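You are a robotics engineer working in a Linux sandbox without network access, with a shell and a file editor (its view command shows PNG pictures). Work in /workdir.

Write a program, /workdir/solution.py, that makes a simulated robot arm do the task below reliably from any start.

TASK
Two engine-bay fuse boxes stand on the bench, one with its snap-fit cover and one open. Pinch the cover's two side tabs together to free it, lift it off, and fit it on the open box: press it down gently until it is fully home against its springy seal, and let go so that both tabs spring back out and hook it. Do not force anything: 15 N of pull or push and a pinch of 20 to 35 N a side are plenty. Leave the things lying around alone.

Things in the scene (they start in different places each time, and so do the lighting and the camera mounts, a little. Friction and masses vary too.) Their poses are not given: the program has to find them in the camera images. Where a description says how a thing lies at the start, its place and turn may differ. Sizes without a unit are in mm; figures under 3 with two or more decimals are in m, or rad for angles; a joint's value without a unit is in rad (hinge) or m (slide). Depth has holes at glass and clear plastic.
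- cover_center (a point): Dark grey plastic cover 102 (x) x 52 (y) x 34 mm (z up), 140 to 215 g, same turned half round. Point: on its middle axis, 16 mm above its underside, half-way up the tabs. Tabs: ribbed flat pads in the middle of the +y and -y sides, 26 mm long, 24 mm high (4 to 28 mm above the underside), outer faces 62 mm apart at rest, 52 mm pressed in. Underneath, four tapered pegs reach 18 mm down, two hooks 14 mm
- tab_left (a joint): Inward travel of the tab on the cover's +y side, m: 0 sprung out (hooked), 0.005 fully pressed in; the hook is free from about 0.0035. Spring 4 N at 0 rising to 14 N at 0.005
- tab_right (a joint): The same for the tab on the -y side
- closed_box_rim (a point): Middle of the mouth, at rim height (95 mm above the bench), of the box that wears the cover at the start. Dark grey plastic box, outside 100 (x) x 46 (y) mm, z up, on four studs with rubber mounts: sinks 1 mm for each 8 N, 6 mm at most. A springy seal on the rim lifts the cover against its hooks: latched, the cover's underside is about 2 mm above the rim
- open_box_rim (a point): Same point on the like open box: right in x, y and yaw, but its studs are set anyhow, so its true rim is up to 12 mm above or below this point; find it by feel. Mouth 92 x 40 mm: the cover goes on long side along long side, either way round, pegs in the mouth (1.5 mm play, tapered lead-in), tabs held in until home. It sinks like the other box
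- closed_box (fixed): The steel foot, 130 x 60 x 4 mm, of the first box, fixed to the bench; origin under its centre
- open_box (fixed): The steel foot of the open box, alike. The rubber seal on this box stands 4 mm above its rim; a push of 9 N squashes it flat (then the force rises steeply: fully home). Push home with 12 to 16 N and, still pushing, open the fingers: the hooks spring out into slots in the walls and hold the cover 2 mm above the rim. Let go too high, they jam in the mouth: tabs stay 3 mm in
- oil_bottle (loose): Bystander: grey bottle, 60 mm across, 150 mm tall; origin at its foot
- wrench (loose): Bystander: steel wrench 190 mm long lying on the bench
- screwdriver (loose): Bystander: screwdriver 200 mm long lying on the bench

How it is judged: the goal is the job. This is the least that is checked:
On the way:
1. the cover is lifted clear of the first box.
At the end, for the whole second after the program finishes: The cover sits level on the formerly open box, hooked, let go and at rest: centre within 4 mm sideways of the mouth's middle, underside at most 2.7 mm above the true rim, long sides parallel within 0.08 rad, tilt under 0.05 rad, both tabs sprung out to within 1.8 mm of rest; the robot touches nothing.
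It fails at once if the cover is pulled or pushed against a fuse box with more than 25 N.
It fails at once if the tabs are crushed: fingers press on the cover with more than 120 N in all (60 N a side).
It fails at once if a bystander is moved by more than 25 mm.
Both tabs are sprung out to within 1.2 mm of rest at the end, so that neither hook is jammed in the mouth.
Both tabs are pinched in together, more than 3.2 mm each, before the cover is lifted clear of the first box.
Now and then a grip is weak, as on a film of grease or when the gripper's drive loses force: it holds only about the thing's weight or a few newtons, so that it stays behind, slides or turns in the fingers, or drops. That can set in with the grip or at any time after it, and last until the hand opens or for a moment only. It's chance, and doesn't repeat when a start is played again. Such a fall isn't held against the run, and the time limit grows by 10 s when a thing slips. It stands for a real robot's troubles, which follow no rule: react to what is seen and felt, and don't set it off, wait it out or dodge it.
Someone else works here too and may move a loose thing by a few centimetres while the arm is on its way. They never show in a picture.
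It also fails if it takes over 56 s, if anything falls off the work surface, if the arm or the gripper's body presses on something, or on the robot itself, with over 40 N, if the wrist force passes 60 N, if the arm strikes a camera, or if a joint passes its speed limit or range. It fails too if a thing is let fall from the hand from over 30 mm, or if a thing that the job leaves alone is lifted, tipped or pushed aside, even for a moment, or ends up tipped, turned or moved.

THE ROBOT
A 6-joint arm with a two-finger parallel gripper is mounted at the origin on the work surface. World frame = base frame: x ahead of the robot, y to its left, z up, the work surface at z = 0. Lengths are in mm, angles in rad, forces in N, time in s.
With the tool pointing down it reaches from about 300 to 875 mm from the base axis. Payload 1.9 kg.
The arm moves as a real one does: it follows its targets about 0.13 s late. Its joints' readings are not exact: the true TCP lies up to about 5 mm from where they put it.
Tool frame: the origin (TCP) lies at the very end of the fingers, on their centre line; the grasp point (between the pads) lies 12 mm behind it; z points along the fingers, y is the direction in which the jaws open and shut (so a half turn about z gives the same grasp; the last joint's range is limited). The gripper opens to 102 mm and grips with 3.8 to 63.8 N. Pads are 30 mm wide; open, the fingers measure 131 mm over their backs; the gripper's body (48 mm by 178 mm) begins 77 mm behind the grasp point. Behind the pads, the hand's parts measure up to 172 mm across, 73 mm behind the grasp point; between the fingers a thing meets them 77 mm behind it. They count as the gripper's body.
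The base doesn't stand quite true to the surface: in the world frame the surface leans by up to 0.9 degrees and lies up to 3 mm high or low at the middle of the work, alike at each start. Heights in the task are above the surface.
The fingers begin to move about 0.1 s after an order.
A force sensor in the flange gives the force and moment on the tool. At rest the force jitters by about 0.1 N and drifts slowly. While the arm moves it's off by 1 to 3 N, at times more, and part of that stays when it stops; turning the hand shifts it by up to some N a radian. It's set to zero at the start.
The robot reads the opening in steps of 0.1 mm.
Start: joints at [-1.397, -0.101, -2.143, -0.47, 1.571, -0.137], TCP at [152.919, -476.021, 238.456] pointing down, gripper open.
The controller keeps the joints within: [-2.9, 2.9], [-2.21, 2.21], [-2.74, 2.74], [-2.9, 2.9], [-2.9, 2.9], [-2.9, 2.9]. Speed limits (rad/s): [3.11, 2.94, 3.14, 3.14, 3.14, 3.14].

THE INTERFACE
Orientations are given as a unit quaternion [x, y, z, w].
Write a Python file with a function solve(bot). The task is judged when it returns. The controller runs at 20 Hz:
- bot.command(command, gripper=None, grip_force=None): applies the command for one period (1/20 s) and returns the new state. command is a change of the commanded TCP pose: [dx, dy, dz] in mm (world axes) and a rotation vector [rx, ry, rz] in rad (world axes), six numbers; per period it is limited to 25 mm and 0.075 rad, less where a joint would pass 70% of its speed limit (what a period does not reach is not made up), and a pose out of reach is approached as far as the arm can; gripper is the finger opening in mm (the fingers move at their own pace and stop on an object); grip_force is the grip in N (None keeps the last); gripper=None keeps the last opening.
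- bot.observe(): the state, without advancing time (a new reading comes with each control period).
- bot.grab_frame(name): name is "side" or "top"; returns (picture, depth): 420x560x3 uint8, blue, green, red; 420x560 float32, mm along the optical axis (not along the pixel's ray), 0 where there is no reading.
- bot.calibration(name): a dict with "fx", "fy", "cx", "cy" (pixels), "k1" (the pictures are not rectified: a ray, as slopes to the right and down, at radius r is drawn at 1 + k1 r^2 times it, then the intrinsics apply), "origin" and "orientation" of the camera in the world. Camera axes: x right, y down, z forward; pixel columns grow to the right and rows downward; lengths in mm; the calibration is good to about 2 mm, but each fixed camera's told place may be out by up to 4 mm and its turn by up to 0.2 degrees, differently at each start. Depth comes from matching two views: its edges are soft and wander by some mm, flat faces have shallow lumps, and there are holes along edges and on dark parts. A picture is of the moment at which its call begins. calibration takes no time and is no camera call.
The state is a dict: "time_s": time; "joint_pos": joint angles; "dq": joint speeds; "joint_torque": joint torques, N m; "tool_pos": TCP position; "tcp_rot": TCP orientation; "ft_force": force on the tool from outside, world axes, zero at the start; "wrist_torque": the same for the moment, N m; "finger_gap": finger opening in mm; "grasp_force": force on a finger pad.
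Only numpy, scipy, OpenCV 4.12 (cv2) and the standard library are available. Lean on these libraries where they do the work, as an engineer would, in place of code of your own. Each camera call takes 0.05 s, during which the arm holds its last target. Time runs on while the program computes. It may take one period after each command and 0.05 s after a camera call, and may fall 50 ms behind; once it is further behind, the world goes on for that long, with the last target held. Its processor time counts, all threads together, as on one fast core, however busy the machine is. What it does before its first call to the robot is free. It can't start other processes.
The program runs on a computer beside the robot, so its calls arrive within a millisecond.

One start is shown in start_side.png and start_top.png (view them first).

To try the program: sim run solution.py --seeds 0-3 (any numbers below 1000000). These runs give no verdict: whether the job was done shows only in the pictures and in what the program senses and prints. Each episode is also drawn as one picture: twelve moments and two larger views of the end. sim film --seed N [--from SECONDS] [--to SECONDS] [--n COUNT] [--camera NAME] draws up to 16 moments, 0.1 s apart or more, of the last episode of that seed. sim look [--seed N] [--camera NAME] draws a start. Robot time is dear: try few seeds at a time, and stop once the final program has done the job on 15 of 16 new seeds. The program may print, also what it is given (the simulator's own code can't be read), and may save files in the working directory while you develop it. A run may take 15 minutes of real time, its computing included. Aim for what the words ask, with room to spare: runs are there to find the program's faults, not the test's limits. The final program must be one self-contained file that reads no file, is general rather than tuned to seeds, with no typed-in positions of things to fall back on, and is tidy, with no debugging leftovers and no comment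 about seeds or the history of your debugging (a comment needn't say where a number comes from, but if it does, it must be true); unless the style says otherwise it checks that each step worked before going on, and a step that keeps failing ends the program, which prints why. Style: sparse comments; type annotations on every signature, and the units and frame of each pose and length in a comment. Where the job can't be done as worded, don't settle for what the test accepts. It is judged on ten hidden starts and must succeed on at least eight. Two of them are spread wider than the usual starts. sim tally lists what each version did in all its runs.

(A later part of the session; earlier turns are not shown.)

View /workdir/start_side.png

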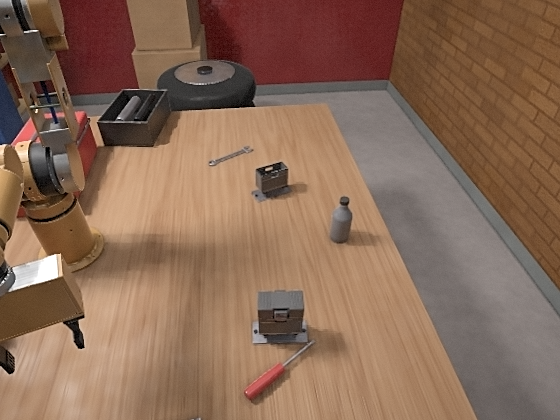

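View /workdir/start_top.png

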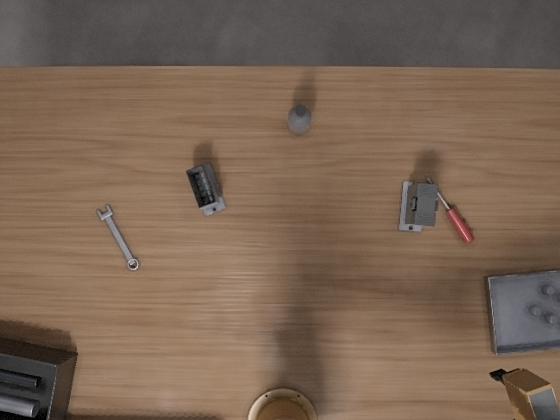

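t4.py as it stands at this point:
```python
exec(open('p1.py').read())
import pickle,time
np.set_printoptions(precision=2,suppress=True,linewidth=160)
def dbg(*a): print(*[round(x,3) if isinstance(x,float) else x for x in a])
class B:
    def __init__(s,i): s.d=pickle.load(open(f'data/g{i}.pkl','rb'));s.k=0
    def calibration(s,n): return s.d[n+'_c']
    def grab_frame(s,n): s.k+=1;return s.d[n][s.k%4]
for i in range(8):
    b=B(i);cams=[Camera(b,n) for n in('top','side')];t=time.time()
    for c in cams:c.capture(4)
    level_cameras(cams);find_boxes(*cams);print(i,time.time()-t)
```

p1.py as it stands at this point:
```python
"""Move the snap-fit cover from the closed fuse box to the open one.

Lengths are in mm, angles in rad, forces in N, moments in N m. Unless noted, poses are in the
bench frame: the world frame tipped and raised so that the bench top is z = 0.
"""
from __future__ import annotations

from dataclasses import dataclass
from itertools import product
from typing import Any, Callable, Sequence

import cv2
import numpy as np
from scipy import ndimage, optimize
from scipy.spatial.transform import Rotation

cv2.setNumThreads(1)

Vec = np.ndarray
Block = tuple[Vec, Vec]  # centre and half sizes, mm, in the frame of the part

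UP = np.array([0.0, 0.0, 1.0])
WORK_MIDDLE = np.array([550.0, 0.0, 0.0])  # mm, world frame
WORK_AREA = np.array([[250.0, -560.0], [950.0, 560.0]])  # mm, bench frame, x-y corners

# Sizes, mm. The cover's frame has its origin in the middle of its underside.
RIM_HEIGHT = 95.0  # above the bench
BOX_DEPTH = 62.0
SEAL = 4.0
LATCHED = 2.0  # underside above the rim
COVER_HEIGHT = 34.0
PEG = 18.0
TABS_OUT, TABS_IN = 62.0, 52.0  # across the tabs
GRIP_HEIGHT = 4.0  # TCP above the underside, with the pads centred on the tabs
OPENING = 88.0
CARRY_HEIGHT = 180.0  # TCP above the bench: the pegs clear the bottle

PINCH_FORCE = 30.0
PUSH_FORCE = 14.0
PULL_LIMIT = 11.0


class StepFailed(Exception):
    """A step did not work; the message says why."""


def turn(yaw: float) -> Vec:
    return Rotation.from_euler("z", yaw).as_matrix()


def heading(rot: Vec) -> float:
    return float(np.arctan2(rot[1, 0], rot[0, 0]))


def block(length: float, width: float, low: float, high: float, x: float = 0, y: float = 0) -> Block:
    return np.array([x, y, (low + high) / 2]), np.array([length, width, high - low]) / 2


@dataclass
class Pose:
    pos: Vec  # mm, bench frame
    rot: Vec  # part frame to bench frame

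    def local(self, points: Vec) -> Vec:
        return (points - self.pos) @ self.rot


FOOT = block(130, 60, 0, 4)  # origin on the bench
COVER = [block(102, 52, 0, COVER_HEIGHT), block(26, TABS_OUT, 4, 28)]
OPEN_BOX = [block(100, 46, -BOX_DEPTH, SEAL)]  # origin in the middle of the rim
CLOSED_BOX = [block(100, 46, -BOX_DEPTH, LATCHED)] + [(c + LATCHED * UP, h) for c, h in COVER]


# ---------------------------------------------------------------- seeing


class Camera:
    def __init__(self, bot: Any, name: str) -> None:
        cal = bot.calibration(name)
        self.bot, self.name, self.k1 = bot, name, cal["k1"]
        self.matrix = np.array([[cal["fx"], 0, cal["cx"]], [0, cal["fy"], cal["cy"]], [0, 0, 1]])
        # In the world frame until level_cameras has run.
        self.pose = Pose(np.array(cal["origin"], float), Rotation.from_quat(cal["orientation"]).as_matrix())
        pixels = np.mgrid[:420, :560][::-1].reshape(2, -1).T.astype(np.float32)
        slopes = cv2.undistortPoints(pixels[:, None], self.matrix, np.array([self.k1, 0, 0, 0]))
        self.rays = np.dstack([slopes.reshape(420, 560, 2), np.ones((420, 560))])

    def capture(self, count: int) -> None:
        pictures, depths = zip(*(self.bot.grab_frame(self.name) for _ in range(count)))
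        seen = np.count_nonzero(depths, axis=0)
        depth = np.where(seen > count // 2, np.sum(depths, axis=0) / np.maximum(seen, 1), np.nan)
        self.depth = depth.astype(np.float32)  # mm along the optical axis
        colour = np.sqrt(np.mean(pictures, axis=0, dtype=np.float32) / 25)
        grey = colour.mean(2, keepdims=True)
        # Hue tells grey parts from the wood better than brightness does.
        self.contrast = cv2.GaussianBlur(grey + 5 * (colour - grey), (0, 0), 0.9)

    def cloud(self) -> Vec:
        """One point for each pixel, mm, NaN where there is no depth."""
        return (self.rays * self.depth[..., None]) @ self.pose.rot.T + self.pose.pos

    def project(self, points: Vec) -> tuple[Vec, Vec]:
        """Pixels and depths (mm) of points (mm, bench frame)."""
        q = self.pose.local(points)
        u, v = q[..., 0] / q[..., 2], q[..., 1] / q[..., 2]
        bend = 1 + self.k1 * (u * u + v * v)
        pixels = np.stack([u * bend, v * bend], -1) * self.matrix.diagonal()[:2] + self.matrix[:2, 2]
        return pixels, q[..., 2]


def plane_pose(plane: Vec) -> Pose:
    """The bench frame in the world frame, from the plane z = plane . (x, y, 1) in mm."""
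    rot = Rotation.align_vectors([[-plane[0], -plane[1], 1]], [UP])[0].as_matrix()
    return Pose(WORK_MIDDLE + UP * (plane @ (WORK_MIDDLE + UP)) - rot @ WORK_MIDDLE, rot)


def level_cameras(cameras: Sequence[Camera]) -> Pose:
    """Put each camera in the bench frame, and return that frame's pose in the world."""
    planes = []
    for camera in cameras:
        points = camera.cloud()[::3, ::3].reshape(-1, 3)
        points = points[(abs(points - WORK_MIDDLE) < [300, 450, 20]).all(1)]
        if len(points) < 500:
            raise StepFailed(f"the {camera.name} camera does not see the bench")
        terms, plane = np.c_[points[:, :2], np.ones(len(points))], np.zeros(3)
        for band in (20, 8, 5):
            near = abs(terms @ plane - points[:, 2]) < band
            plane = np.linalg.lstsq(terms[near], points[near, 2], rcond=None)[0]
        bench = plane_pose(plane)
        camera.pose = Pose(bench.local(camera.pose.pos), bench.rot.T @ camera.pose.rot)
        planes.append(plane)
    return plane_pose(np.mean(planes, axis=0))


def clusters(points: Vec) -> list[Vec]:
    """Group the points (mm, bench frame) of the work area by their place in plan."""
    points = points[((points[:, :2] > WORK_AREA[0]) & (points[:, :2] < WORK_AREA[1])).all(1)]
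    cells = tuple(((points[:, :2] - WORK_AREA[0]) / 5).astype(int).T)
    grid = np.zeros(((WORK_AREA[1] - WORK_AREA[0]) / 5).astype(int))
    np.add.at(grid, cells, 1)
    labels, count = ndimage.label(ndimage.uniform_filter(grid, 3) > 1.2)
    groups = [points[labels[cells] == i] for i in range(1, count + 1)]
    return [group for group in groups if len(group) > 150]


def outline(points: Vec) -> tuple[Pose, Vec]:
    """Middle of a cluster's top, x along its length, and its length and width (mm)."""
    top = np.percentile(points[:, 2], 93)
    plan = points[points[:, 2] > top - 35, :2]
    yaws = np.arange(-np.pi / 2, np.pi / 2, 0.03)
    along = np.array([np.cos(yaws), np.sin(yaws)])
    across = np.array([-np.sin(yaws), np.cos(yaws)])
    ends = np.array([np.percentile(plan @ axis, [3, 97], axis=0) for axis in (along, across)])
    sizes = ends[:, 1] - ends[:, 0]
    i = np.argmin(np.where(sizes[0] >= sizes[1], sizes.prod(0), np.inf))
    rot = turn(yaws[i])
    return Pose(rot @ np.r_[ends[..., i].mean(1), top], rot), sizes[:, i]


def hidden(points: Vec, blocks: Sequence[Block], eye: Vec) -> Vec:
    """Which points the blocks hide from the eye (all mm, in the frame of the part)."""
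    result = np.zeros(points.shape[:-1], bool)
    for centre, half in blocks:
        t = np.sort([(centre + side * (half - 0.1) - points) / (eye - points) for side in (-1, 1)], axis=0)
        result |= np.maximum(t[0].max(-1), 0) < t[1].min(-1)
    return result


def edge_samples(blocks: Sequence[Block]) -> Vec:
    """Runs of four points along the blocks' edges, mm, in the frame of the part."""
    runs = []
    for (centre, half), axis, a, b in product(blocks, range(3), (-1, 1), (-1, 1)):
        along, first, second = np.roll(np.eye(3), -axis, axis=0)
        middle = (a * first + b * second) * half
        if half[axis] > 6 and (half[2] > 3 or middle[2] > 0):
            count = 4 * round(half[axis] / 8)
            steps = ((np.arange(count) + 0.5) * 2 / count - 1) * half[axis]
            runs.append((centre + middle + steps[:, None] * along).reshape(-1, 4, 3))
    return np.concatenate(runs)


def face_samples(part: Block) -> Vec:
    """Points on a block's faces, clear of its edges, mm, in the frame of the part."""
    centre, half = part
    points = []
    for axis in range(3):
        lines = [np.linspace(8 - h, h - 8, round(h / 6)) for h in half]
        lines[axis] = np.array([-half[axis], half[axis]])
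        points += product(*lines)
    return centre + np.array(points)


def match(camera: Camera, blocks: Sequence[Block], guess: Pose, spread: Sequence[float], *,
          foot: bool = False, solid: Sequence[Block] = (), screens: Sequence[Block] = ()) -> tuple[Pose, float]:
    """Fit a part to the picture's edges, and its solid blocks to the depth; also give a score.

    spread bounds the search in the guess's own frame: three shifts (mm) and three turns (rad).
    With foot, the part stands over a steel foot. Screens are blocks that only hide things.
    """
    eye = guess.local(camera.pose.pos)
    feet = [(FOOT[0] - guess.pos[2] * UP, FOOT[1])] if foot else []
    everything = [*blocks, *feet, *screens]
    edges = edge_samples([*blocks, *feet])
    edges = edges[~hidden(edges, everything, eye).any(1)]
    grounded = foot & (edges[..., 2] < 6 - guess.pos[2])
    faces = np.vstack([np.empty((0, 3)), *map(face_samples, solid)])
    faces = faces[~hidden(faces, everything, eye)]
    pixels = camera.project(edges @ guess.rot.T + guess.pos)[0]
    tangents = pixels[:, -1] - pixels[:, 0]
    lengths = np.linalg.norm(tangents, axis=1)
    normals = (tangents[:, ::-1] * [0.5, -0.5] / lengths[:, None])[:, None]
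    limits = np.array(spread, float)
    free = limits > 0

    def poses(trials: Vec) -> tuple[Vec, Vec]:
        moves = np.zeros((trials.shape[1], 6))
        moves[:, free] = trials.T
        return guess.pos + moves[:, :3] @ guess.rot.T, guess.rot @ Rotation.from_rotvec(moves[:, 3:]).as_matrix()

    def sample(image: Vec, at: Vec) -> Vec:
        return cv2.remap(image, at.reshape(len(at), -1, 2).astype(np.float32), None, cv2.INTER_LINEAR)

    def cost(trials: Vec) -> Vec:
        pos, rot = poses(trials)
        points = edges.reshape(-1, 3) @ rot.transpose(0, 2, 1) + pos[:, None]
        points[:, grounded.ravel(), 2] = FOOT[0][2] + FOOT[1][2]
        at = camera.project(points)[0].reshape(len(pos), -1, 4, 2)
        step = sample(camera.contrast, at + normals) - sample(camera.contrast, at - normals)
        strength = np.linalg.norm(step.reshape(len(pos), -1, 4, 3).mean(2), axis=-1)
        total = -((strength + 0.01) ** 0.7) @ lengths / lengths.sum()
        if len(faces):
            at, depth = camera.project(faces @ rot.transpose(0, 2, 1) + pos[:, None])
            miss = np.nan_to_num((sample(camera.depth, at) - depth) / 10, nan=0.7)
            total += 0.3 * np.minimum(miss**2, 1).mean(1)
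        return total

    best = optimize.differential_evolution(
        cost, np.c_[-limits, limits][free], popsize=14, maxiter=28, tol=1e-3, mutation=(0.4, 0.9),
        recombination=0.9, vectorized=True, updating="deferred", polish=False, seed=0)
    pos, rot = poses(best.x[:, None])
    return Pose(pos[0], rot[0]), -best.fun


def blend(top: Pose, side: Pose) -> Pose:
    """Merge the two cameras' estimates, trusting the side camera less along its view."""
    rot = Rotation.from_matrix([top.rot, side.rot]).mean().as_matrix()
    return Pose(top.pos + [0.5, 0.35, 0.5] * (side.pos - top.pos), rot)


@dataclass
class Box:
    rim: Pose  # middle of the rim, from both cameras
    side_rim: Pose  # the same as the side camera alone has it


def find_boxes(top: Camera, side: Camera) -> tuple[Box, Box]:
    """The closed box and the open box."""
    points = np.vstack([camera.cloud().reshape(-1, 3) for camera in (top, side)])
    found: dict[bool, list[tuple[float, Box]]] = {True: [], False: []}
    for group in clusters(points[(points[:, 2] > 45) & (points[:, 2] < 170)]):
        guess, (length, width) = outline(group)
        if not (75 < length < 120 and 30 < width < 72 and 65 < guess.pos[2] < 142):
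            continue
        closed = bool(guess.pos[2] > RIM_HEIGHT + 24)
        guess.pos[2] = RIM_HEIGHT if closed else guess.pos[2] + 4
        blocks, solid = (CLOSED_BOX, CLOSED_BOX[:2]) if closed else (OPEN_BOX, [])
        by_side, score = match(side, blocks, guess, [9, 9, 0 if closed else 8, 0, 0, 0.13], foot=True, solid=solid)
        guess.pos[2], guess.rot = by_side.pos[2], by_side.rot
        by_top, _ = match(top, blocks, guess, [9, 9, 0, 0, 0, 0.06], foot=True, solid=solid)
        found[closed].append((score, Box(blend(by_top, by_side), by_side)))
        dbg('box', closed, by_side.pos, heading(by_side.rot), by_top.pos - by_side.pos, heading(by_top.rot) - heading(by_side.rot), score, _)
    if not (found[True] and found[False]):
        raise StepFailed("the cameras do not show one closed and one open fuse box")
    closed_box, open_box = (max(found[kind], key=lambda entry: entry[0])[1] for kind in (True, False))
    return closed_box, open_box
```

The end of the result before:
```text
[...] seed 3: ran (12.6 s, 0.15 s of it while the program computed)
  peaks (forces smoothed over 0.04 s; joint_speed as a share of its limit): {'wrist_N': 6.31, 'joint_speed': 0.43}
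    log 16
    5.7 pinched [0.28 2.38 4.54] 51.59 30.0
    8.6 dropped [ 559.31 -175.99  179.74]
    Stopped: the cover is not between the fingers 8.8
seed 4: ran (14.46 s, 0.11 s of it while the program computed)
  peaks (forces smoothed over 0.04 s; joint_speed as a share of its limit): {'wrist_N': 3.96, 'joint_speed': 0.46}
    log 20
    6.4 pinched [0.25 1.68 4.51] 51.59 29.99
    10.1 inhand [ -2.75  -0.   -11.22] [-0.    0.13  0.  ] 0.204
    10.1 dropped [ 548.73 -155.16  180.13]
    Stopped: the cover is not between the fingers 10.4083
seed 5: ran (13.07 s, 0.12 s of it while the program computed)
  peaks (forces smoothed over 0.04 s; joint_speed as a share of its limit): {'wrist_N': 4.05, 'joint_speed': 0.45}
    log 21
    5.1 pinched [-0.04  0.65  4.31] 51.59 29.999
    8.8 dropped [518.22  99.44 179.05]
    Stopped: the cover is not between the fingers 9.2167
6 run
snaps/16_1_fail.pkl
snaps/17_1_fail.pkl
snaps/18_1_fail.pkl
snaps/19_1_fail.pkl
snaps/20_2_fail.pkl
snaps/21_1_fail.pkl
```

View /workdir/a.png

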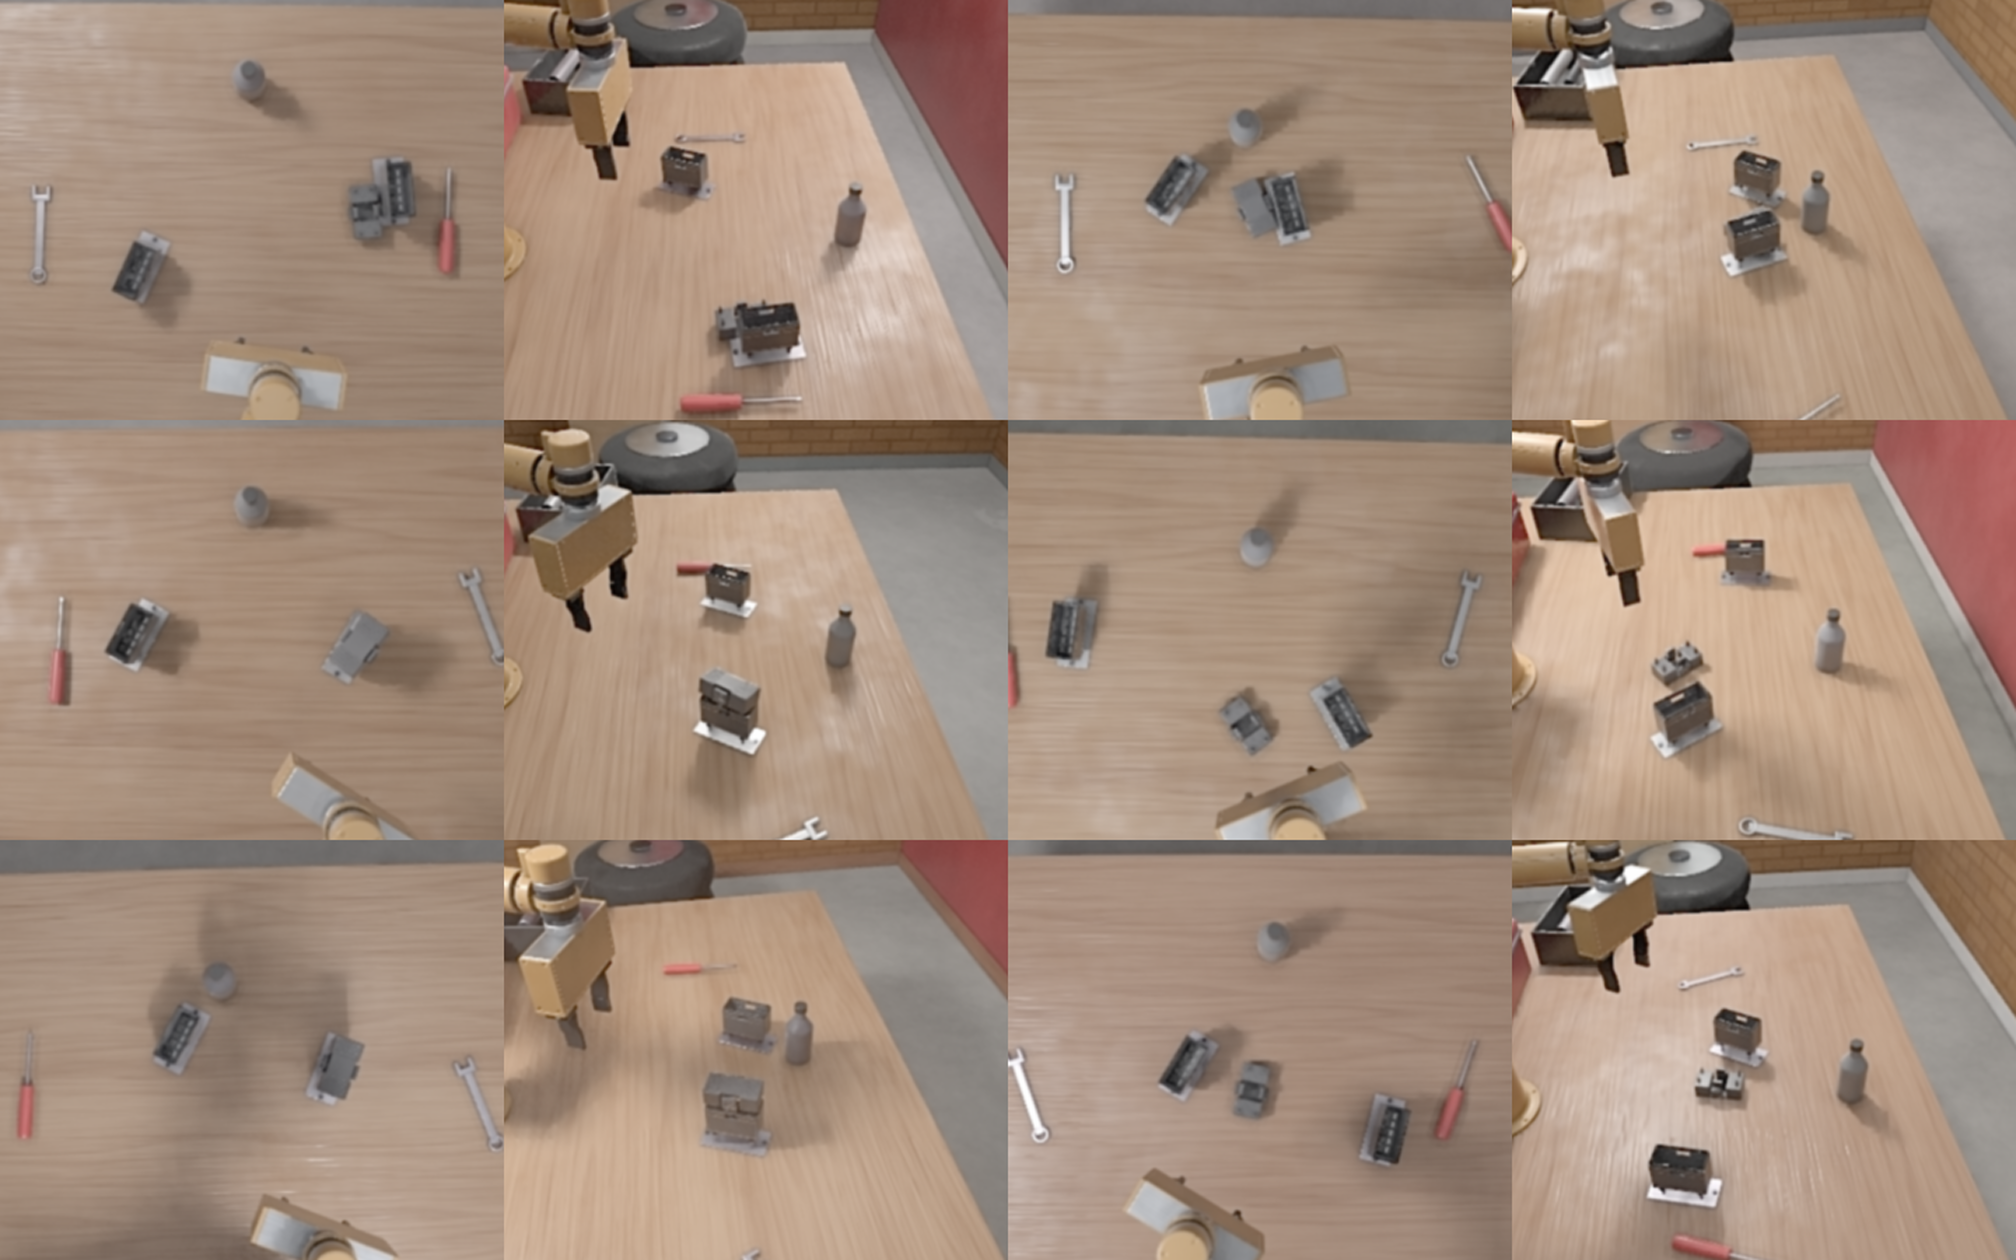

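```bash
cd /workdir; cat > v3.py <<'E'
__name__='x';exec(open('v2.py').read())
np.set_printoptions(precision=2,suppress=True,linewidth=200)
ims=[]
for i in range(16):
    d,(t,s)=load(f'snaps/{i}_1_inhand.pkl');g=Pose(**d['guess'])
    out=[]
    for sol,scr in((COVER[:1],[block(32,90,2,200)]),([],[block(32,90,2,200)]),(COVER[:1],[block(30,76,4,200)]),([],[block(30,76,4,200)])):
        p,sc=match(s,COVER[:1],g,[12,2,18,0,.4,0],solid=sol,screens=scr)
        out.append(f"{g.local(p.pos)-[0,0,8]} {Rotation.from_matrix(g.rot.T@p.rot).as_rotvec()[1]:.2f} {sc:.2f}")
    print(i,' | '.join(out))
    p=Pose(**d['seen']);px=s.project(edge_samples(COVER[:1]).reshape(-1,3)@p.rot.T+p.pos)[0];u,v=px.mean(0).astype(int)-30
    im=cv2.resize(pic(s)[v:v+60,u:u+60],None,fx=6,fy=6,interpolation=cv2.INTER_CUBIC)
    for x in px: cv2.circle(im,tuple(((x-[u,v]+.5)*6).astype(int)),1,(0,255,0),-1)
    ims.append(im)
cv2.imwrite('a.png',np.vstack([np.hstack(ims[i:i+4]) for i in range(0,16,4)]))
E
python3 v3.py
```

View /workdir/a.png

```text
Traceback (most recent call last):
  File "/workdir/v3.py", line 1, in <module>
    __name__='x';exec(open('v2.py').read())
                 ~~~~^^^^^^^^^^^^^^^^^^^^^^
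  File "<string>", line 1, in <module>
  File "<string>", line 59, in <module>
AttributeError: 'NoneType' object has no attribute '__dict__'. Did you mean: '__dir__'?
```

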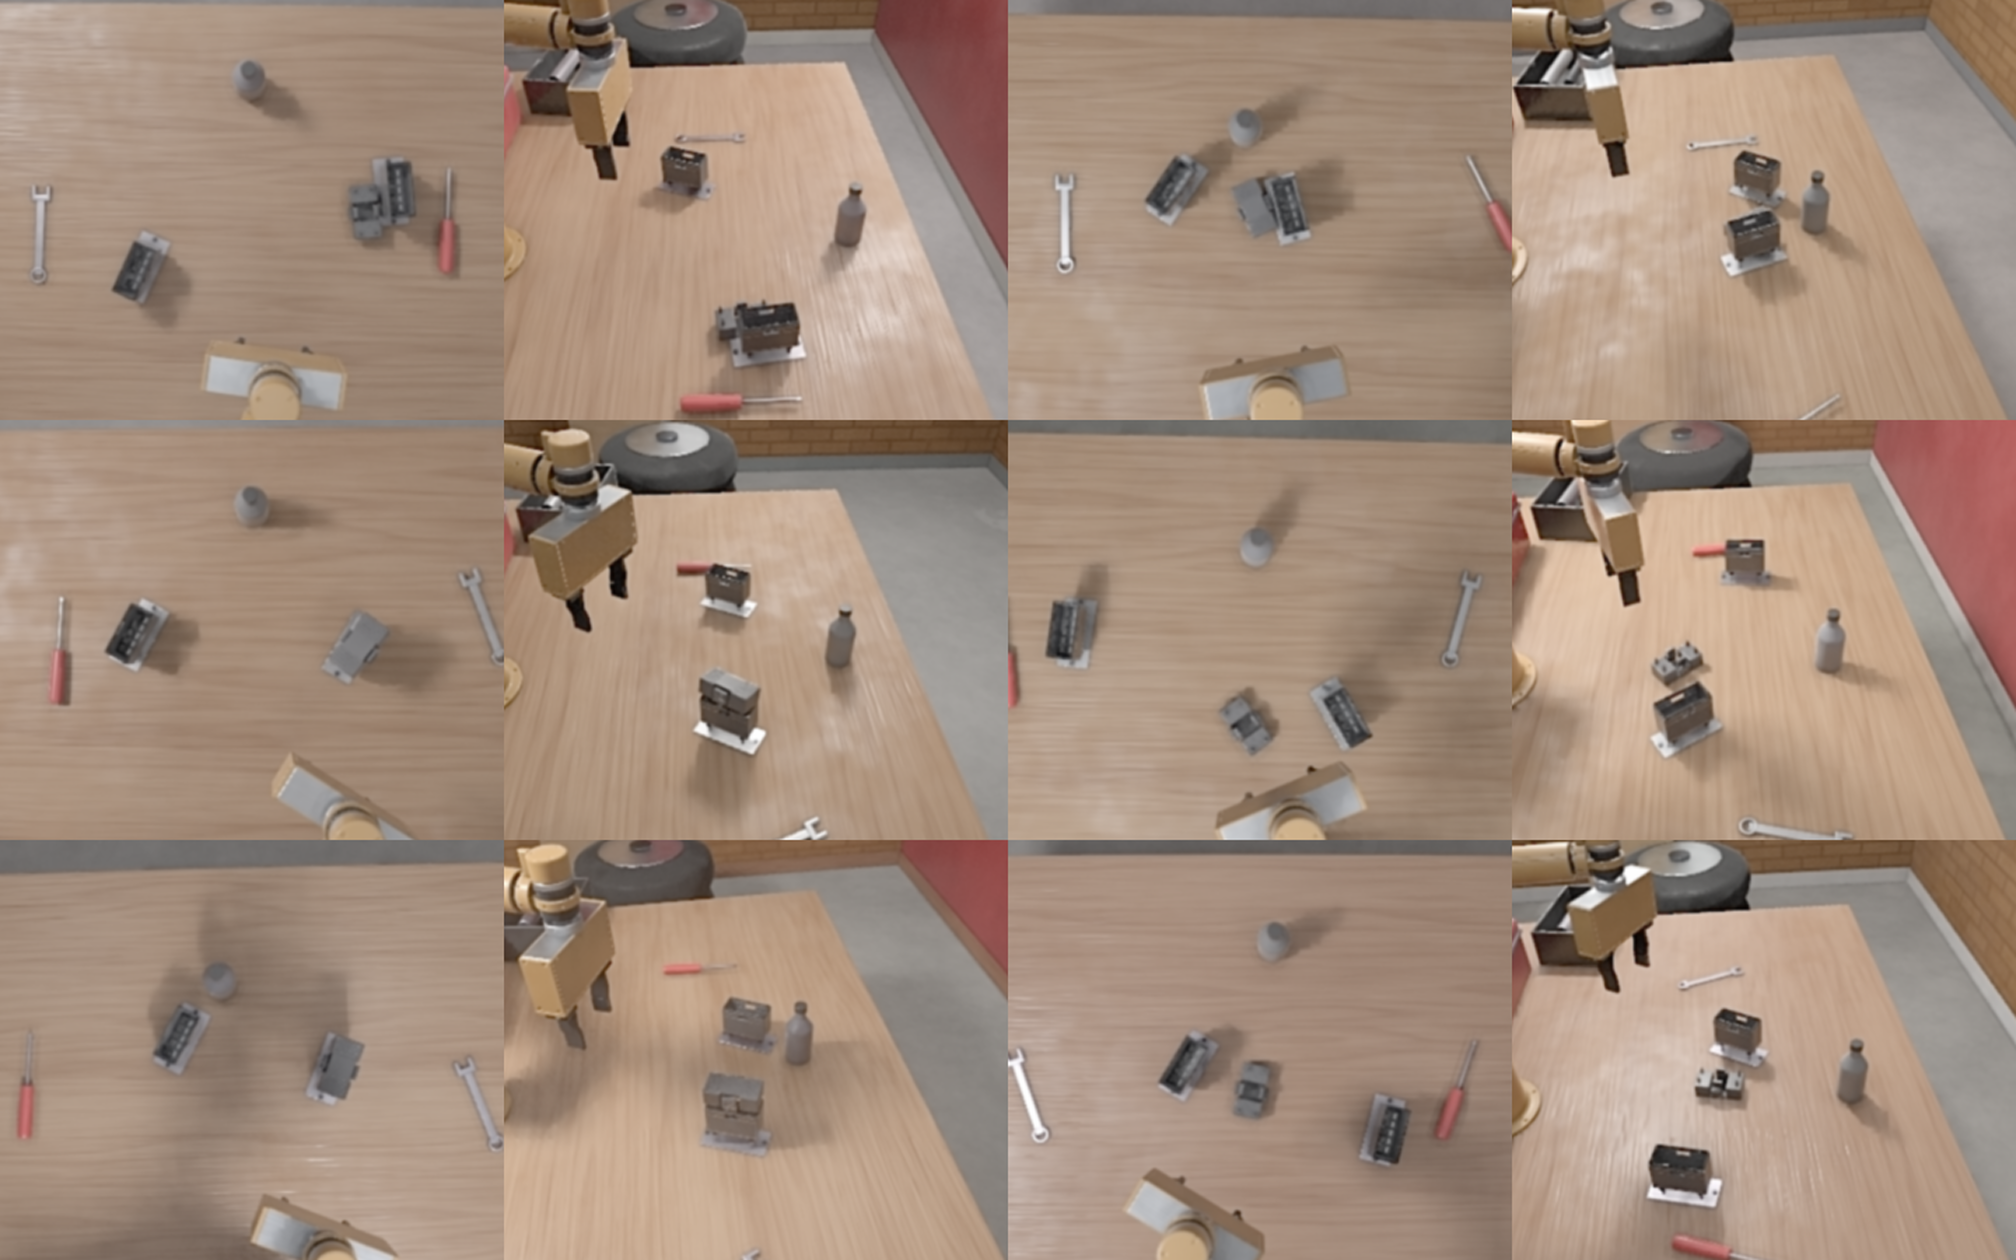

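```bash
cd /workdir; sed -i '/^from __future__/,+1d' p1.py; head -8 p1.py; python3 v3.py
```

View /workdir/a.png

```text
"""Move the snap-fit cover from the closed fuse box to the open one.

Lengths are in mm, angles in rad, forces in N, moments in N m. Unless noted, poses are in the
bench frame: the world frame tipped and raised so that the bench top is z = 0.
"""
from dataclasses import dataclass
from itertools import product
from typing import Any, Callable, Sequence
0 [-4.4  -0.68 -0.59] 0.02 0.42 | [-4.48  1.82 -2.94] -0.00 0.52 | [-4.62 -0.23 -0.9 ] 0.03 0.41 | [-4.48  1.82 -2.94] -0.00 0.52
1 [ 3.04 -0.72 -2.26] 0.02 0.50 | [ 1.9   0.79 -3.56] 0.03 0.57 | [ 3.21 -0.36 -2.93] -0.00 0.48 | [ 1.69  1.84 -5.1 ] 0.01 0.56
2 [ 1.44 -1.97 -3.49] 0.03 0.55 | [ 1.24 -0.18 -4.63] 0.03 0.68 | [ 1.38 -1.97 -3.51] 0.03 0.54 | [ 1.22 -0.01 -4.89] 0.02 0.68
3 [ 1.49 -1.98  1.61] -0.06 0.40 | [ 2.44  1.84 -0.27] -0.08 0.52 | [ 0.66 -1.84  0.22] -0.02 0.40 | [ 2.44  1.84 -0.27] -0.08 0.52
4 [-1.07  1.08 -0.43] 0.03 0.32 | [-2.14  1.4  -0.58] 0.04 0.42 | [-1.19  0.72  0.25] 0.04 0.33 | [-2.24  1.92 -1.15] 0.04 0.44
5 [ 2.5  -1.98 -2.28] -0.02 0.51 | [-0.36  1.8  -5.56] 0.02 0.60 | [ 2.39 -2.   -1.83] -0.01 0.50 | [-0.36  1.8  -5.56] 0.02 0.60
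6 [-0.75 -1.8  -0.61] -0.03 0.38 | [ 1.36  1.73 -4.93] -0.01 0.47 | [-0.47 -1.7  -1.04] -0.01 0.37 | [ 1.47  1.94 -4.83] -0.01 0.46
7 [ 1.24  0.98 -0.99] 0.01 0.37 | [ 1.66  1.92 -2.01] 0.01 0.48 | [ 1.24  0.49 -0.48] 0.01 0.36 | [ 1.66  1.92 -2.01] 0.01 0.48
8 [ 1.4   1.84 -1.05] 0.02 0.44 | [ 2.11  1.96 -1.03] -0.00 0.52 | [ 1.33  1.74 -0.97] 0.02 0.43 | [ 2.11  1.96 -1.03] -0.00 0.52
9 [ 2.05 -1.05  0.02] 0.01 0.31 | [ 1.92  1.88 -3.46] 0.01 0.43 | [ 2.   -0.74 -0.27] 0.01 0.30 | [ 1.92  1.88 -3.46] 0.01 0.43
10 [0.16 2.   1.1 ] 0.01 0.24 | [0.2  1.8  2.62] -0.02 0.36 | [0.14 2.   1.02] 0.01 0.23 | [0.2  1.8  2.62] -0.02 0.36
11 [-1.04  1.5  -1.28] -0.01 0.25 | [-1.11  1.95 -1.83] -0.00 0.34 | [-1.16  1.97 -1.95] -0.01 0.24 | [-1.11  1.95 -1.83] -0.00 0.34
12 [ 1.99 -1.79 -0.08] -0.01 0.28 | [ 1.39  1.98 -3.3 ] 0.02 0.38 | [ 2.13 -1.97  0.05] -0.01 0.28 | [ 1.39  1.98 -3.3 ] 0.02 0.38
13 [-0.68  0.49 -1.86] 0.02 0.53 | [-1.05  1.61 -2.97] 0.03 0.60 | [-0.47  0.46 -1.96] 0.01 0.52 | [-1.05  1.61 -2.97] 0.03 0.60
14 [ 1.12 -0.61 -2.91] 0.03 0.39 | [ 2.36  1.99 -5.1 ] 0.02 0.51 | [ 0.99 -1.12 -3.14] 0.04 0.39 | [ 2.36  1.99 -5.1 ] 0.02 0.51
15 [-1.41 -1.92 -1.27] 0.06 0.34 | [-2.65  1.79 -6.69] 0.07 0.49 | [ 0.01 -1.98 -4.9 ] -0.04 0.32 | [-3.24  1.93 -5.24] 0.10 0.46
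```

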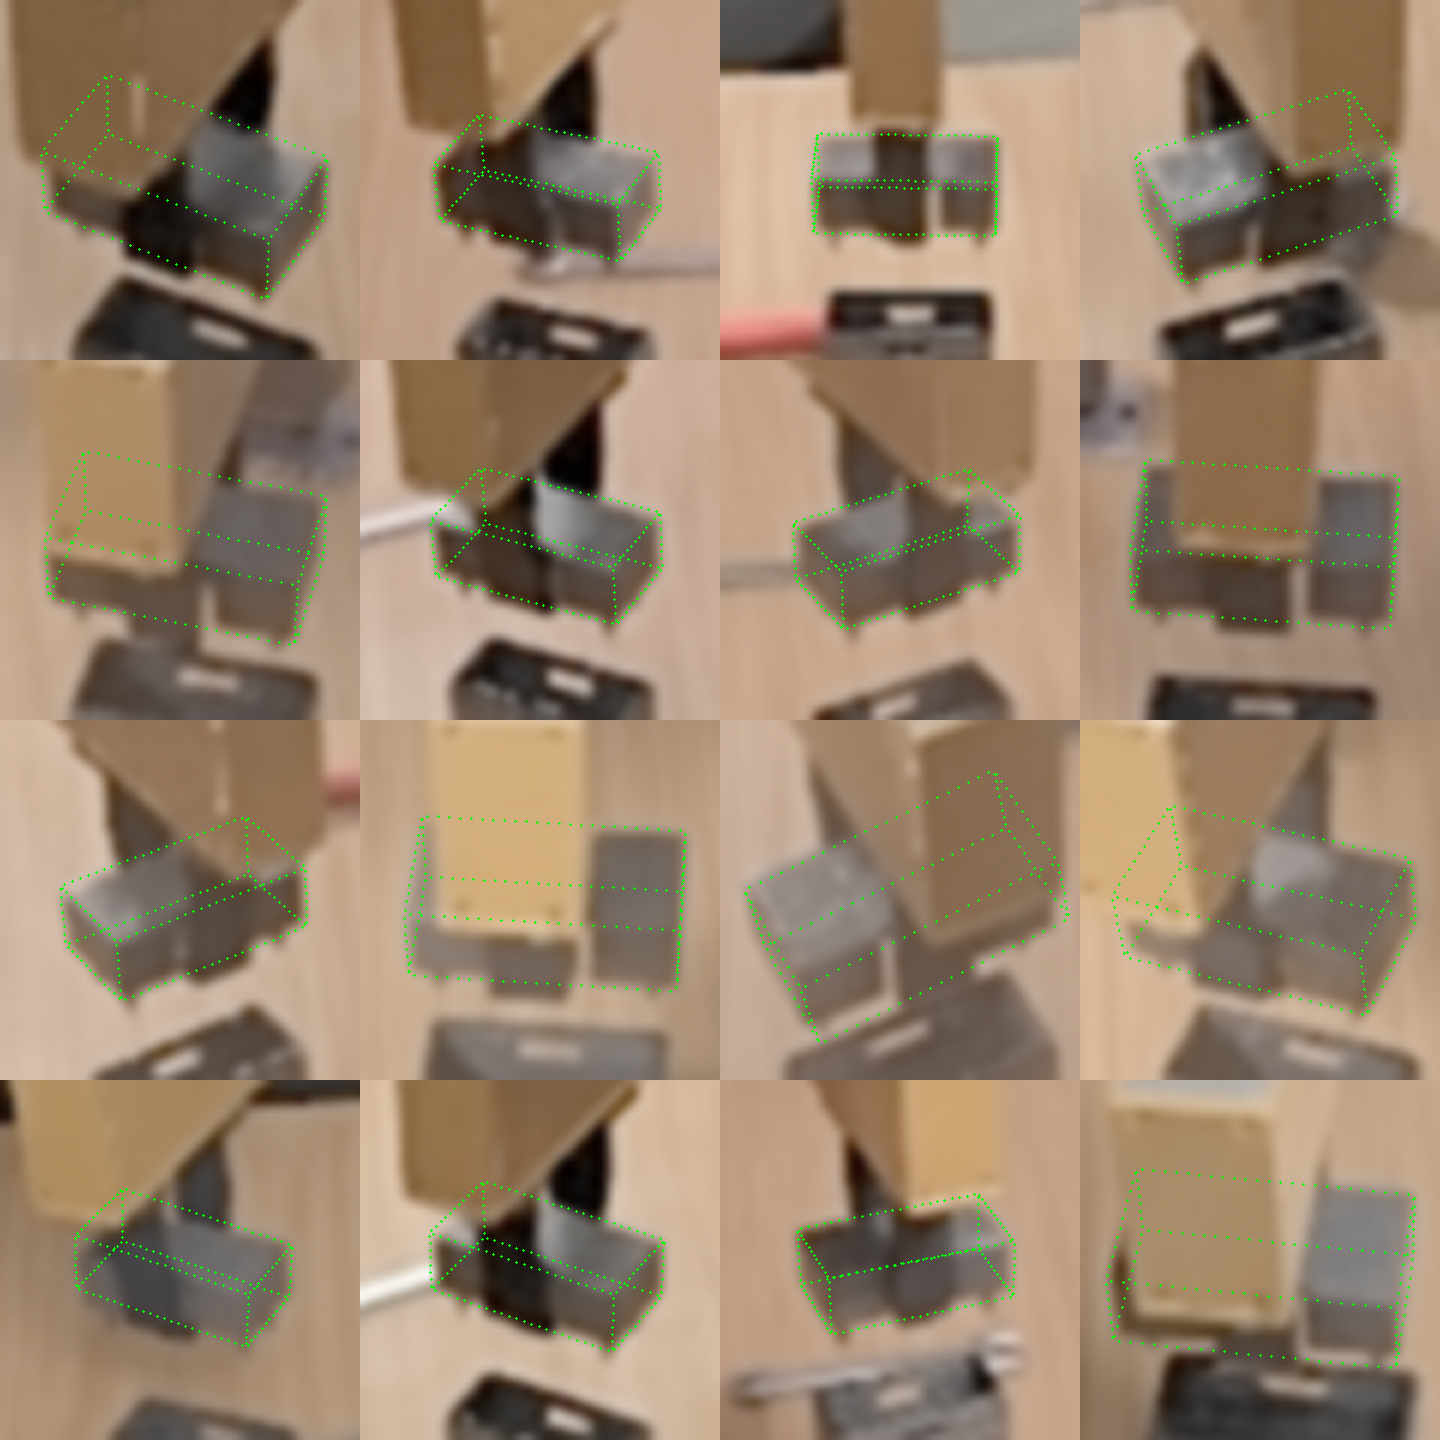

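```bash
cd /workdir; cat > t5.py <<'E'
import re,numpy as np
for i in range(16):
    a=np.array([[float(x) for x in re.findall(r'-?\d+\.\d*',l)] for l in open(f'logs/r{i}.txt') if l.startswith('push')])
    z,f=a[:,3],a[:,10]
    j=np.argmax(f>10);k=max(n for n in range(j) if f[n]<3)
    print(i,'z at 10N %.1f  travel 3->10 %.1f  final %.1f  peak lateral %.1f n=%d'%(z[j],z[k]-z[j],z[-1],np.hypot(a[:,8],a[:,9]).max(),len(a)))
E
python3 t5.py
python3 - <<'E'
s=open('p1.py').read()
a=s.index('def match(');b=s.index('def blend(')
s=s[:a]+'''def sample(image: Vec, pixels: Vec) -> Vec:
    return cv2.remap(image, pixels.reshape(len(pixels), -1, 2).astype(np.float32), None, cv2.INTER_LINEAR)


def mismatch(camera: Camera, model: Model, guess: Pose) -> Callable[[Vec, Vec], Vec]:
    """A cost, from edges and depth, of many positions (mm, bench frame) and turns near the guess."""
    eye = guess.local(camera.pose.pos)
    blocks = [*model.blocks, *([(FOOT[0] - guess.pos[2] * UP, FOOT[1])] if model.on_foot else [])]
    edges = edge_samples(blocks)
    edges = edges[~hidden(edges, [*blocks, *model.screens], eye).any(1)]
    foot_edges = model.on_foot & (edges[..., 2].ravel() + guess.pos[2] < 6)
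    faces = np.vstack([np.empty((0, 3)), *map(face_samples, model.solid)])
    faces = faces[~hidden(faces, [*blocks, *model.screens], eye)]
    pixels = camera.project(edges @ guess.rot.T + guess.pos)[0]
    tangents = pixels[:, -1] - pixels[:, 0]
    lengths = np.linalg.norm(tangents, axis=1)
    normals = (tangents[:, ::-1] * [0.5, -0.5] / lengths[:, None])[:, None]

    def cost(pos: Vec, rot: Vec) -> Vec:
        points = edges.reshape(-1, 3) @ rot.transpose(0, 2, 1) + pos[:, None]
        points[:, foot_edges, 2] = 2 * FOOT[1][2]
        at = camera.project(points)[0].reshape(len(pos), -1, 4, 2)
        step = sample(camera.contrast, at + normals) - sample(camera.contrast, at - normals)
        strength = np.linalg.norm(step.reshape(len(pos), -1, 4, 3).mean(2), axis=-1)
        total = -((strength + 0.01) ** 0.7) @ lengths / lengths.sum()
        if len(faces):
            at, depth = camera.project(faces @ rot.transpose(0, 2, 1) + pos[:, None])
            miss = np.nan_to_num((sample(camera.depth, at) - depth) / 10, nan=0.7)
            total += 0.3 * np.minimum(miss**2, 1).mean(1)
        return total

    return cost


def match(cameras: Sequence[Camera], model: Model, guess: Pose, spread: Sequence[float]) -> tuple[Pose, float]:
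    """The best pose and its score. spread: three shifts (mm) and turns to search, in the guess's frame."""
    costs = [mismatch(camera, model, guess) for camera in cameras]
    limits = np.array(spread, float)
    free = limits > 0

    def poses(trials: Vec) -> tuple[Vec, Vec]:
        moves = np.zeros((trials.shape[1], 6))
        moves[:, free] = trials.T
        return guess.pos + moves[:, :3] @ guess.rot.T, guess.rot @ Rotation.from_rotvec(moves[:, 3:]).as_matrix()

    def total(trials: Vec) -> Vec:
        return np.mean([cost(*poses(trials)) for cost in costs], axis=0)

    best = optimize.differential_evolution(
        total, np.c_[-limits, limits][free], popsize=14, maxiter=10 * free.sum(), tol=1e-3, mutation=(0.4, 0.9),
        recombination=0.9, vectorized=True, updating="deferred", polish=False, seed=0)
    pos, rot = poses(best.x[:, None])
    return Pose(pos[0], rot[0]), -best.fun


def scene_points(cameras: Sequence[Camera], low: float, high: float) -> Vec:
    """All points (mm, bench frame) between two heights (mm)."""
    points = np.vstack([camera.cloud().reshape(-1, 3) for camera in cameras])
    return points[(points[:, 2] > low) & (points[:, 2] < high)]


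def inside(points: Vec, part: Block, pose: Pose) -> Vec:
    """Which points (mm, bench frame) lie in a block of the part at pose."""
    return (abs(pose.local(points) - part[0]) < part[1]).all(1)


def find_boxes(top: Camera, side: Camera) -> tuple[Pose, Pose]:
    """The rims of the closed box and the open box. Also shifts the cameras to agree on them."""
    found: dict[bool, list[tuple[float, Pose, Pose]]] = {True: [], False: []}
    for group in clusters(scene_points([top, side], 45, 138)):
        guess, (length, width) = outline(group)
        if not (75 < length < 120 and 30 < width < 72 and guess.pos[2] > 65):
            continue
        closed = bool(guess.pos[2] > RIM_HEIGHT + 24)
        model = CLOSED_BOX if closed else OPEN_BOX
        guess.pos[2] = RIM_HEIGHT if closed else guess.pos[2] + 4  # depth rounds a thin rim off
        by_side, score = match([side], model, guess, [9, 9, 0 if closed else 8, 0, 0, 0.13])
        guess.pos[2], guess.rot = by_side.pos[2], by_side.rot
        by_top, _ = match([top], model, guess, [9, 9, 0, 0, 0, 0.06])
        found[closed].append((score, by_top, by_side))
        dbg('box', closed, by_side.pos, heading(by_side.rot), by_top.pos - by_side.pos, heading(by_top.rot) - heading(by_side.rot), score, _)
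    if not (found[True] and found[False]):
        raise StepFailed("the cameras do not show one closed and one open fuse box")
    rims = []
    for closed in (True, False):
        _, by_top, by_side = max(found[closed], key=lambda entry: entry[0])
        pos = by_top.pos + SIDE_WEIGHT * (by_side.pos - by_top.pos)
        rims.append(Pose(pos, Rotation.from_matrix([by_top.rot, by_side.rot]).mean().as_matrix()))
        top.pose.pos += (pos - by_top.pos) / 2
        side.pose.pos += (pos - by_side.pos) / 2
    return rims[0], rims[1]


def find_cover(top: Camera, side: Camera, rims: Sequence[Pose]) -> Pose:
    """The cover, wherever it has come to rest, provided it can be pinched there."""
    points = scene_points([top, side], 18, 175)
    loose = points[~np.any([inside(points, BOX_SPACE, rim) for rim in rims], axis=0)]
    found = []
    for group in clusters(loose):
        guess, (length, width) = outline(group)
        dbg('cand', guess.pos, length, width, len(group))
        if 75 < length < 120 and 25 < width < 75:
            guess.pos[2] -= COVER_HEIGHT + 2
            rough, _ = match([top, side], COVER, guess, [10, 10, 10, 0.4, 0.3, 0.2])
            found.append(match([top, side], COVER, rough, [4, 4, 4, 0.12, 0.08, 0.06]))
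    if not found:
        raise StepFailed("the cover is nowhere to be seen")
    cover, score = max(found, key=lambda entry: entry[1])
    lid = np.array(list(product(np.linspace(-42, 42, 13), np.linspace(-21, 21, 7), [COVER_HEIGHT])))
    pixels, depths = top.project(lid @ cover.rot.T + cover.pos)
    flat = np.mean(abs(sample(top.depth, pixels)[:, 0] - depths) < 7)
    blockers = sum(inside(points, space, cover).sum() for space in HAND_SPACE)
    dbg('cover', cover.pos, Rotation.from_matrix(cover.rot).as_euler('xyz'), score, flat, blockers)
    if flat < 0.75 or cover.pos[2] < PEG - 7 or cover.rot[2, 2] < 0.85:
        raise StepFailed("the cover has toppled over, and cannot be fitted from there")
    if blockers > 40:
        raise StepFailed("there is no room for the hand beside the cover")
    return cover
'''
a=s.index('FOOT = ');b=s.index('# ---------------------------------------------------------------- seeing')
s=s[:a]+'''@dataclass
class Model:
    blocks: Sequence[Block]  # their edges are matched to the picture
    solid: Sequence[Block] = ()  # their faces are matched to the depth
    screens: Sequence[Block] = ()  # only hide things
    on_foot: bool = False


# Blocks, mm. A box's frame has its origin in the middle of its rim.
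FOOT = block(130, 60, 0, 4)  # heights above the bench
SHELL, TABS = block(102, 52, 0, COVER_HEIGHT), block(26, TABS_OUT, 4, 28)
COVER = Model([SHELL, TABS], solid=[SHELL])
HELD_COVER = Model([SHELL], solid=[SHELL], screens=[block(32, 84, 2, 100), block(50, 180, 90, 200)])
OPEN_BOX = Model([block(100, 46, -BOX_DEPTH, SEAL)], on_foot=True)
STACK = [block(100, 46, -BOX_DEPTH, LATCHED)] + [(centre + LATCHED * UP, half) for centre, half in COVER.blocks]
CLOSED_BOX = Model(STACK, solid=STACK[:2], on_foot=True)
BOX_SPACE = block(122, 68, -120, 14)  # a box with its soft depth edges
HAND_SPACE = [block(36, 20, 2, 90, y=52), block(36, 20, 2, 90, y=-52), block(56, 186, 84, 200)]  # cover's frame


'''+s[b:]
s=s.replace("low: float, high: float, x: float = 0, y: float = 0","low: float, high: float, y: float = 0").replace("np.array([x, y, (low","np.array([0, y, (low")
s=s.replace("\n# Sizes, mm.","SIDE_WEIGHT = np.array([0.5, 0.35, 0.5])  # the side camera counts for less along its view\n\n# Sizes, mm.")
s=s.replace("PULL_LIMIT = 11.0\n","PULL_LIMIT = 11.0\nTUG_FORCE = 4.5  # twice the heaviest cover's weight\nSENSOR_TO_PEGS = 0.21  # m, along the tool\nATTEMPTS = 4\n")
open('p1.py','w').write(s)
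E
cat > t6.py <<'E'
__name__='x';exec(open('v2.py').read())
np.set_printoptions(precision=2,suppress=True,linewidth=200)
def dbg(*a): print('  ',*[round(float(x),3) if isinstance(x,(float,np.floating)) else x for x in a])
import time
for i in range(16):
    d,(t,s)=load(f'snaps/{i}_1_inhand.pkl');g=Pose(**d['guess'])
    p,sc=match([s],HELD_COVER,g,[12,2.5,18,0,.4,0])
    print(f"{g.local(p.pos)-[0,0,8]} {Rotation.from_matrix(g.rot.T@p.rot).as_rotvec()[1]:.2f} {sc:.2f}")
for f in sorted(glob.glob('snaps/*fail.pkl')):
    d,(t,s)=load(f);rims=[Pose(**b[0]) for b in d['boxes']];print(f,rims[1].pos,heading(rims[1].rot));t0=time.time()
    s.pose.pos+=np.mean([b[0]['pos']-b[1]['pos'] for b in d['boxes']],0)
    try: find_cover(t,s,rims)
    except StepFailed as e: print(e)
    print(time.time()-t0)
E
python3 t6.py; python3 t4.py
```

```text
0 z at 10N 5.3  travel 3->10 5.1  final 4.7  peak lateral 4.3 n=50
1 z at 10N 7.7  travel 3->10 4.6  final 7.1  peak lateral 4.1 n=47
2 z at 10N 19.9  travel 3->10 1.5  final 6.5  peak lateral 5.2 n=53
3 z at 10N 5.9  travel 3->10 4.6  final 5.2  peak lateral 4.0 n=51
4 z at 10N 5.1  travel 3->10 4.6  final 4.4  peak lateral 3.7 n=51
5 z at 10N 7.0  travel 3->10 4.9  final 6.3  peak lateral 4.1 n=49
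6 z at 10N 9.7  travel 3->10 4.7  final 9.2  peak lateral 4.1 n=45
7 z at 10N 4.6  travel 3->10 4.3  final 4.0  peak lateral 3.7 n=52
8 z at 10N 6.4  travel 3->10 4.1  final 5.5  peak lateral 4.8 n=48
9 z at 10N 2.3  travel 3->10 4.7  final 1.7  peak lateral 5.2 n=58
10 z at 10N 6.8  travel 3->10 4.8  final 6.3  peak lateral 5.5 n=50
11 z at 10N 2.7  travel 3->10 4.5  final 2.1  peak lateral 4.2 n=53
12 z at 10N 2.9  travel 3->10 4.5  final 2.3  peak lateral 4.4 n=53
13 z at 10N 6.1  travel 3->10 4.5  final 5.4  peak lateral 3.7 n=51
14 z at 10N 14.8  travel 3->10 1.6  final 14.2  peak lateral 5.7 n=42
15 z at 10N 6.5  travel 3->10 4.0  final 6.0  peak lateral 4.0 n=49
[-5.03  0.22 -1.14] 0.03 0.51
[ 2.67 -0.48 -1.89] 0.02 0.50
[ 1.3  -2.41 -2.7 ] 0.01 0.55
[ 1.09 -2.21  1.39] -0.04 0.47
[-0.98  1.06 -0.45] 0.03 0.39
[ 2.49 -2.4  -1.7 ] -0.02 0.53
[-0.33 -1.84 -0.59] -0.02 0.38
[ 1.43  1.26 -0.66] -0.00 0.41
[ 1.45  1.91 -1.1 ] 0.02 0.47
[ 2.26 -1.03  0.42] -0.00 0.35
[0.31 2.49 0.66] 0.01 0.34
[-1.96  2.13 -0.7 ] 0.03 0.33
[ 1.16 -2.38  5.14] 0.15 0.28
[-0.49  0.51 -2.  ] 0.01 0.55
[ 4.03  1.31 -0.64] -0.07 0.41
[-1.85 -2.47  0.76] 0.11 0.42
snaps/16_1_fail.pkl [433.46 212.16  89.03] -0.4163017182588822
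   cand [ 482.78 -373.96   25.93] 90.381 18.53 573
   cand [ 544.51 -211.39   40.21] 98.999 52.358 954
   cand [786.65   8.66 142.98] 33.183 26.628 1096
   cover [ 547.81 -212.69    1.41] [0.01 0.03 0.12] 0.25 0.582 187
the cover has toppled over, and cannot be fitted from there
0.5672109127044678
snaps/17_1_fail.pkl [571.65 -46.86 100.03] 0.26579288834706727
   cand [ 542.09 -457.57   26.16] 88.883 22.685 616
   cand [570.58  18.96  54.68] 96.783 51.899 870
   cand [714.95  35.43 144.87] 33.626 27.758 1069
   cover [571.42  10.54  14.01] [-0.22  0.08  0.37] 0.232 0.571 203
the cover has toppled over, and cannot be fitted from there
0.5460505485534668
snaps/18_1_fail.pkl [ 528.63 -156.74   94.07] -0.5581505711937985
   cand [471.61 398.49  26.87] 88.585 18.491 299
   cand [ 530.   -154.52  142.01] 95.637 53.843 1630
   cand [780.56  31.73 142.17] 33.188 27.209 1067
   cover [ 526.22 -155.46  103.78] [-0.29 -0.04 -0.66] 0.365 0.89 0
0.645075798034668
snaps/19_1_fail.pkl [562.32 338.01  97.95] -0.0919504944592688
   cand [395.34  15.55  36.7 ] 97.372 56.007 1092
   cand [469.77 457.4   26.81] 83.417 19.954 362
   cand [721.47   1.33 145.66] 34.436 27.942 1146
   cover [395.27  17.2   -1.63] [ 0.01 -0.03  0.64] 0.362 0.637 0
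the cover has toppled over, and cannot be fitted from there
0.4010593891143799
snaps/20_2_fail.pkl [ 546.19 -155.86  103.05] -0.38891322095094566
   cand [479.81 434.51  26.16] 90.259 19.042 303
   cand [ 547.19 -158.75  154.07] 95.094 53.008 1727
   cand [714.16  50.83 143.57] 30.337 29.704 982
   cover [ 546.66 -156.46  117.11] [-0.06 -0.03 -0.37] 0.323 0.923 3
0.43866467475891113
snaps/21_1_fail.pkl [530.57 135.17  95.6 ] -0.5446123588734278
   cand [ 435.62 -370.1    25.44] 90.238 18.611 525
   cand [483.01  11.74  37.57] 94.582 56.6 1057
   cand [762.9  -28.67 144.62] 36.935 29.123 1189
   cover [482.62  13.88  -0.23] [ 0.02 -0.05 -0.24] 0.391 0.549 5
the cover has toppled over, and cannot be fitted from there
0.3407735824584961
box False [571.07 -46.22  99.93] 0.27 [ 1.46 -1.17  0.  ] -0.009 0.669 0.551
box True [604.54 166.09  95.  ] -0.572 [1.08 0.51 0.  ] 0.011 0.372 0.254
0 0.310107946395874
box True [ 417.68 -163.85   95.  ] 0.541 [0.79 5.15 0.  ] 0.004 0.429 0.249
box False [560.68 337.27  98.17] -0.087 [2.05 0.74 0.  ] -0.007 0.606 0.493
1 0.330491304397583
box False [435.73 213.47  88.82] -0.431 [-4.56 -1.91  0.  ] 0.023 0.545 0.438
box True [ 588.48 -262.28   95.  ] 0.103 [-2.84 -4.8   0.  ] 0.013 0.448 0.25
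2 0.322742223739624
box False [ 530.65 -155.77   93.52] -0.537 [-3.89 -1.91  0.  ] -0.047 0.753 0.486
box True [554.49 244.85  95.  ] -0.496 [-5.07  3.49  0.  ] 0.022 0.464 0.317
3 0.30100178718566895
box False [ 546.46 -156.17  104.  ] -0.393 [-0.57  0.34  0.  ] 0.005 0.415 0.461
box True [612.54 130.11  95.  ] -0.523 [-1.08  0.11  0.  ] 0.014 0.286 0.235
4 0.25725817680358887
box True [ 405.74 -240.23   95.  ] -0.253 [-0.67 -0.8   0.  ] -0.028 0.589 0.273
box False [529.67 134.39  95.78] -0.547 [1.65 0.62 0.  ] 0.007 0.635 0.43
5 0.28286051750183105
box True [497.24 154.45  95.  ] -0.167 [-1.24 -7.07  0.  ] 0.008 0.402 0.266
box False [ 588.15 -155.78   82.4 ] -0.206 [ 0.79 -5.89  0.  ] 0.008 0.493 0.412
6 0.33741188049316406
box True [ 446.33 -259.5    95.  ] -0.33 [ 1.01 -5.01  0.  ] 0.011 0.403 0.264
box False [594.25 159.94  86.15] 0.391 [ 0.94 -4.79  0.  ] -0.004 0.442 0.489
7 0.3038015365600586
```

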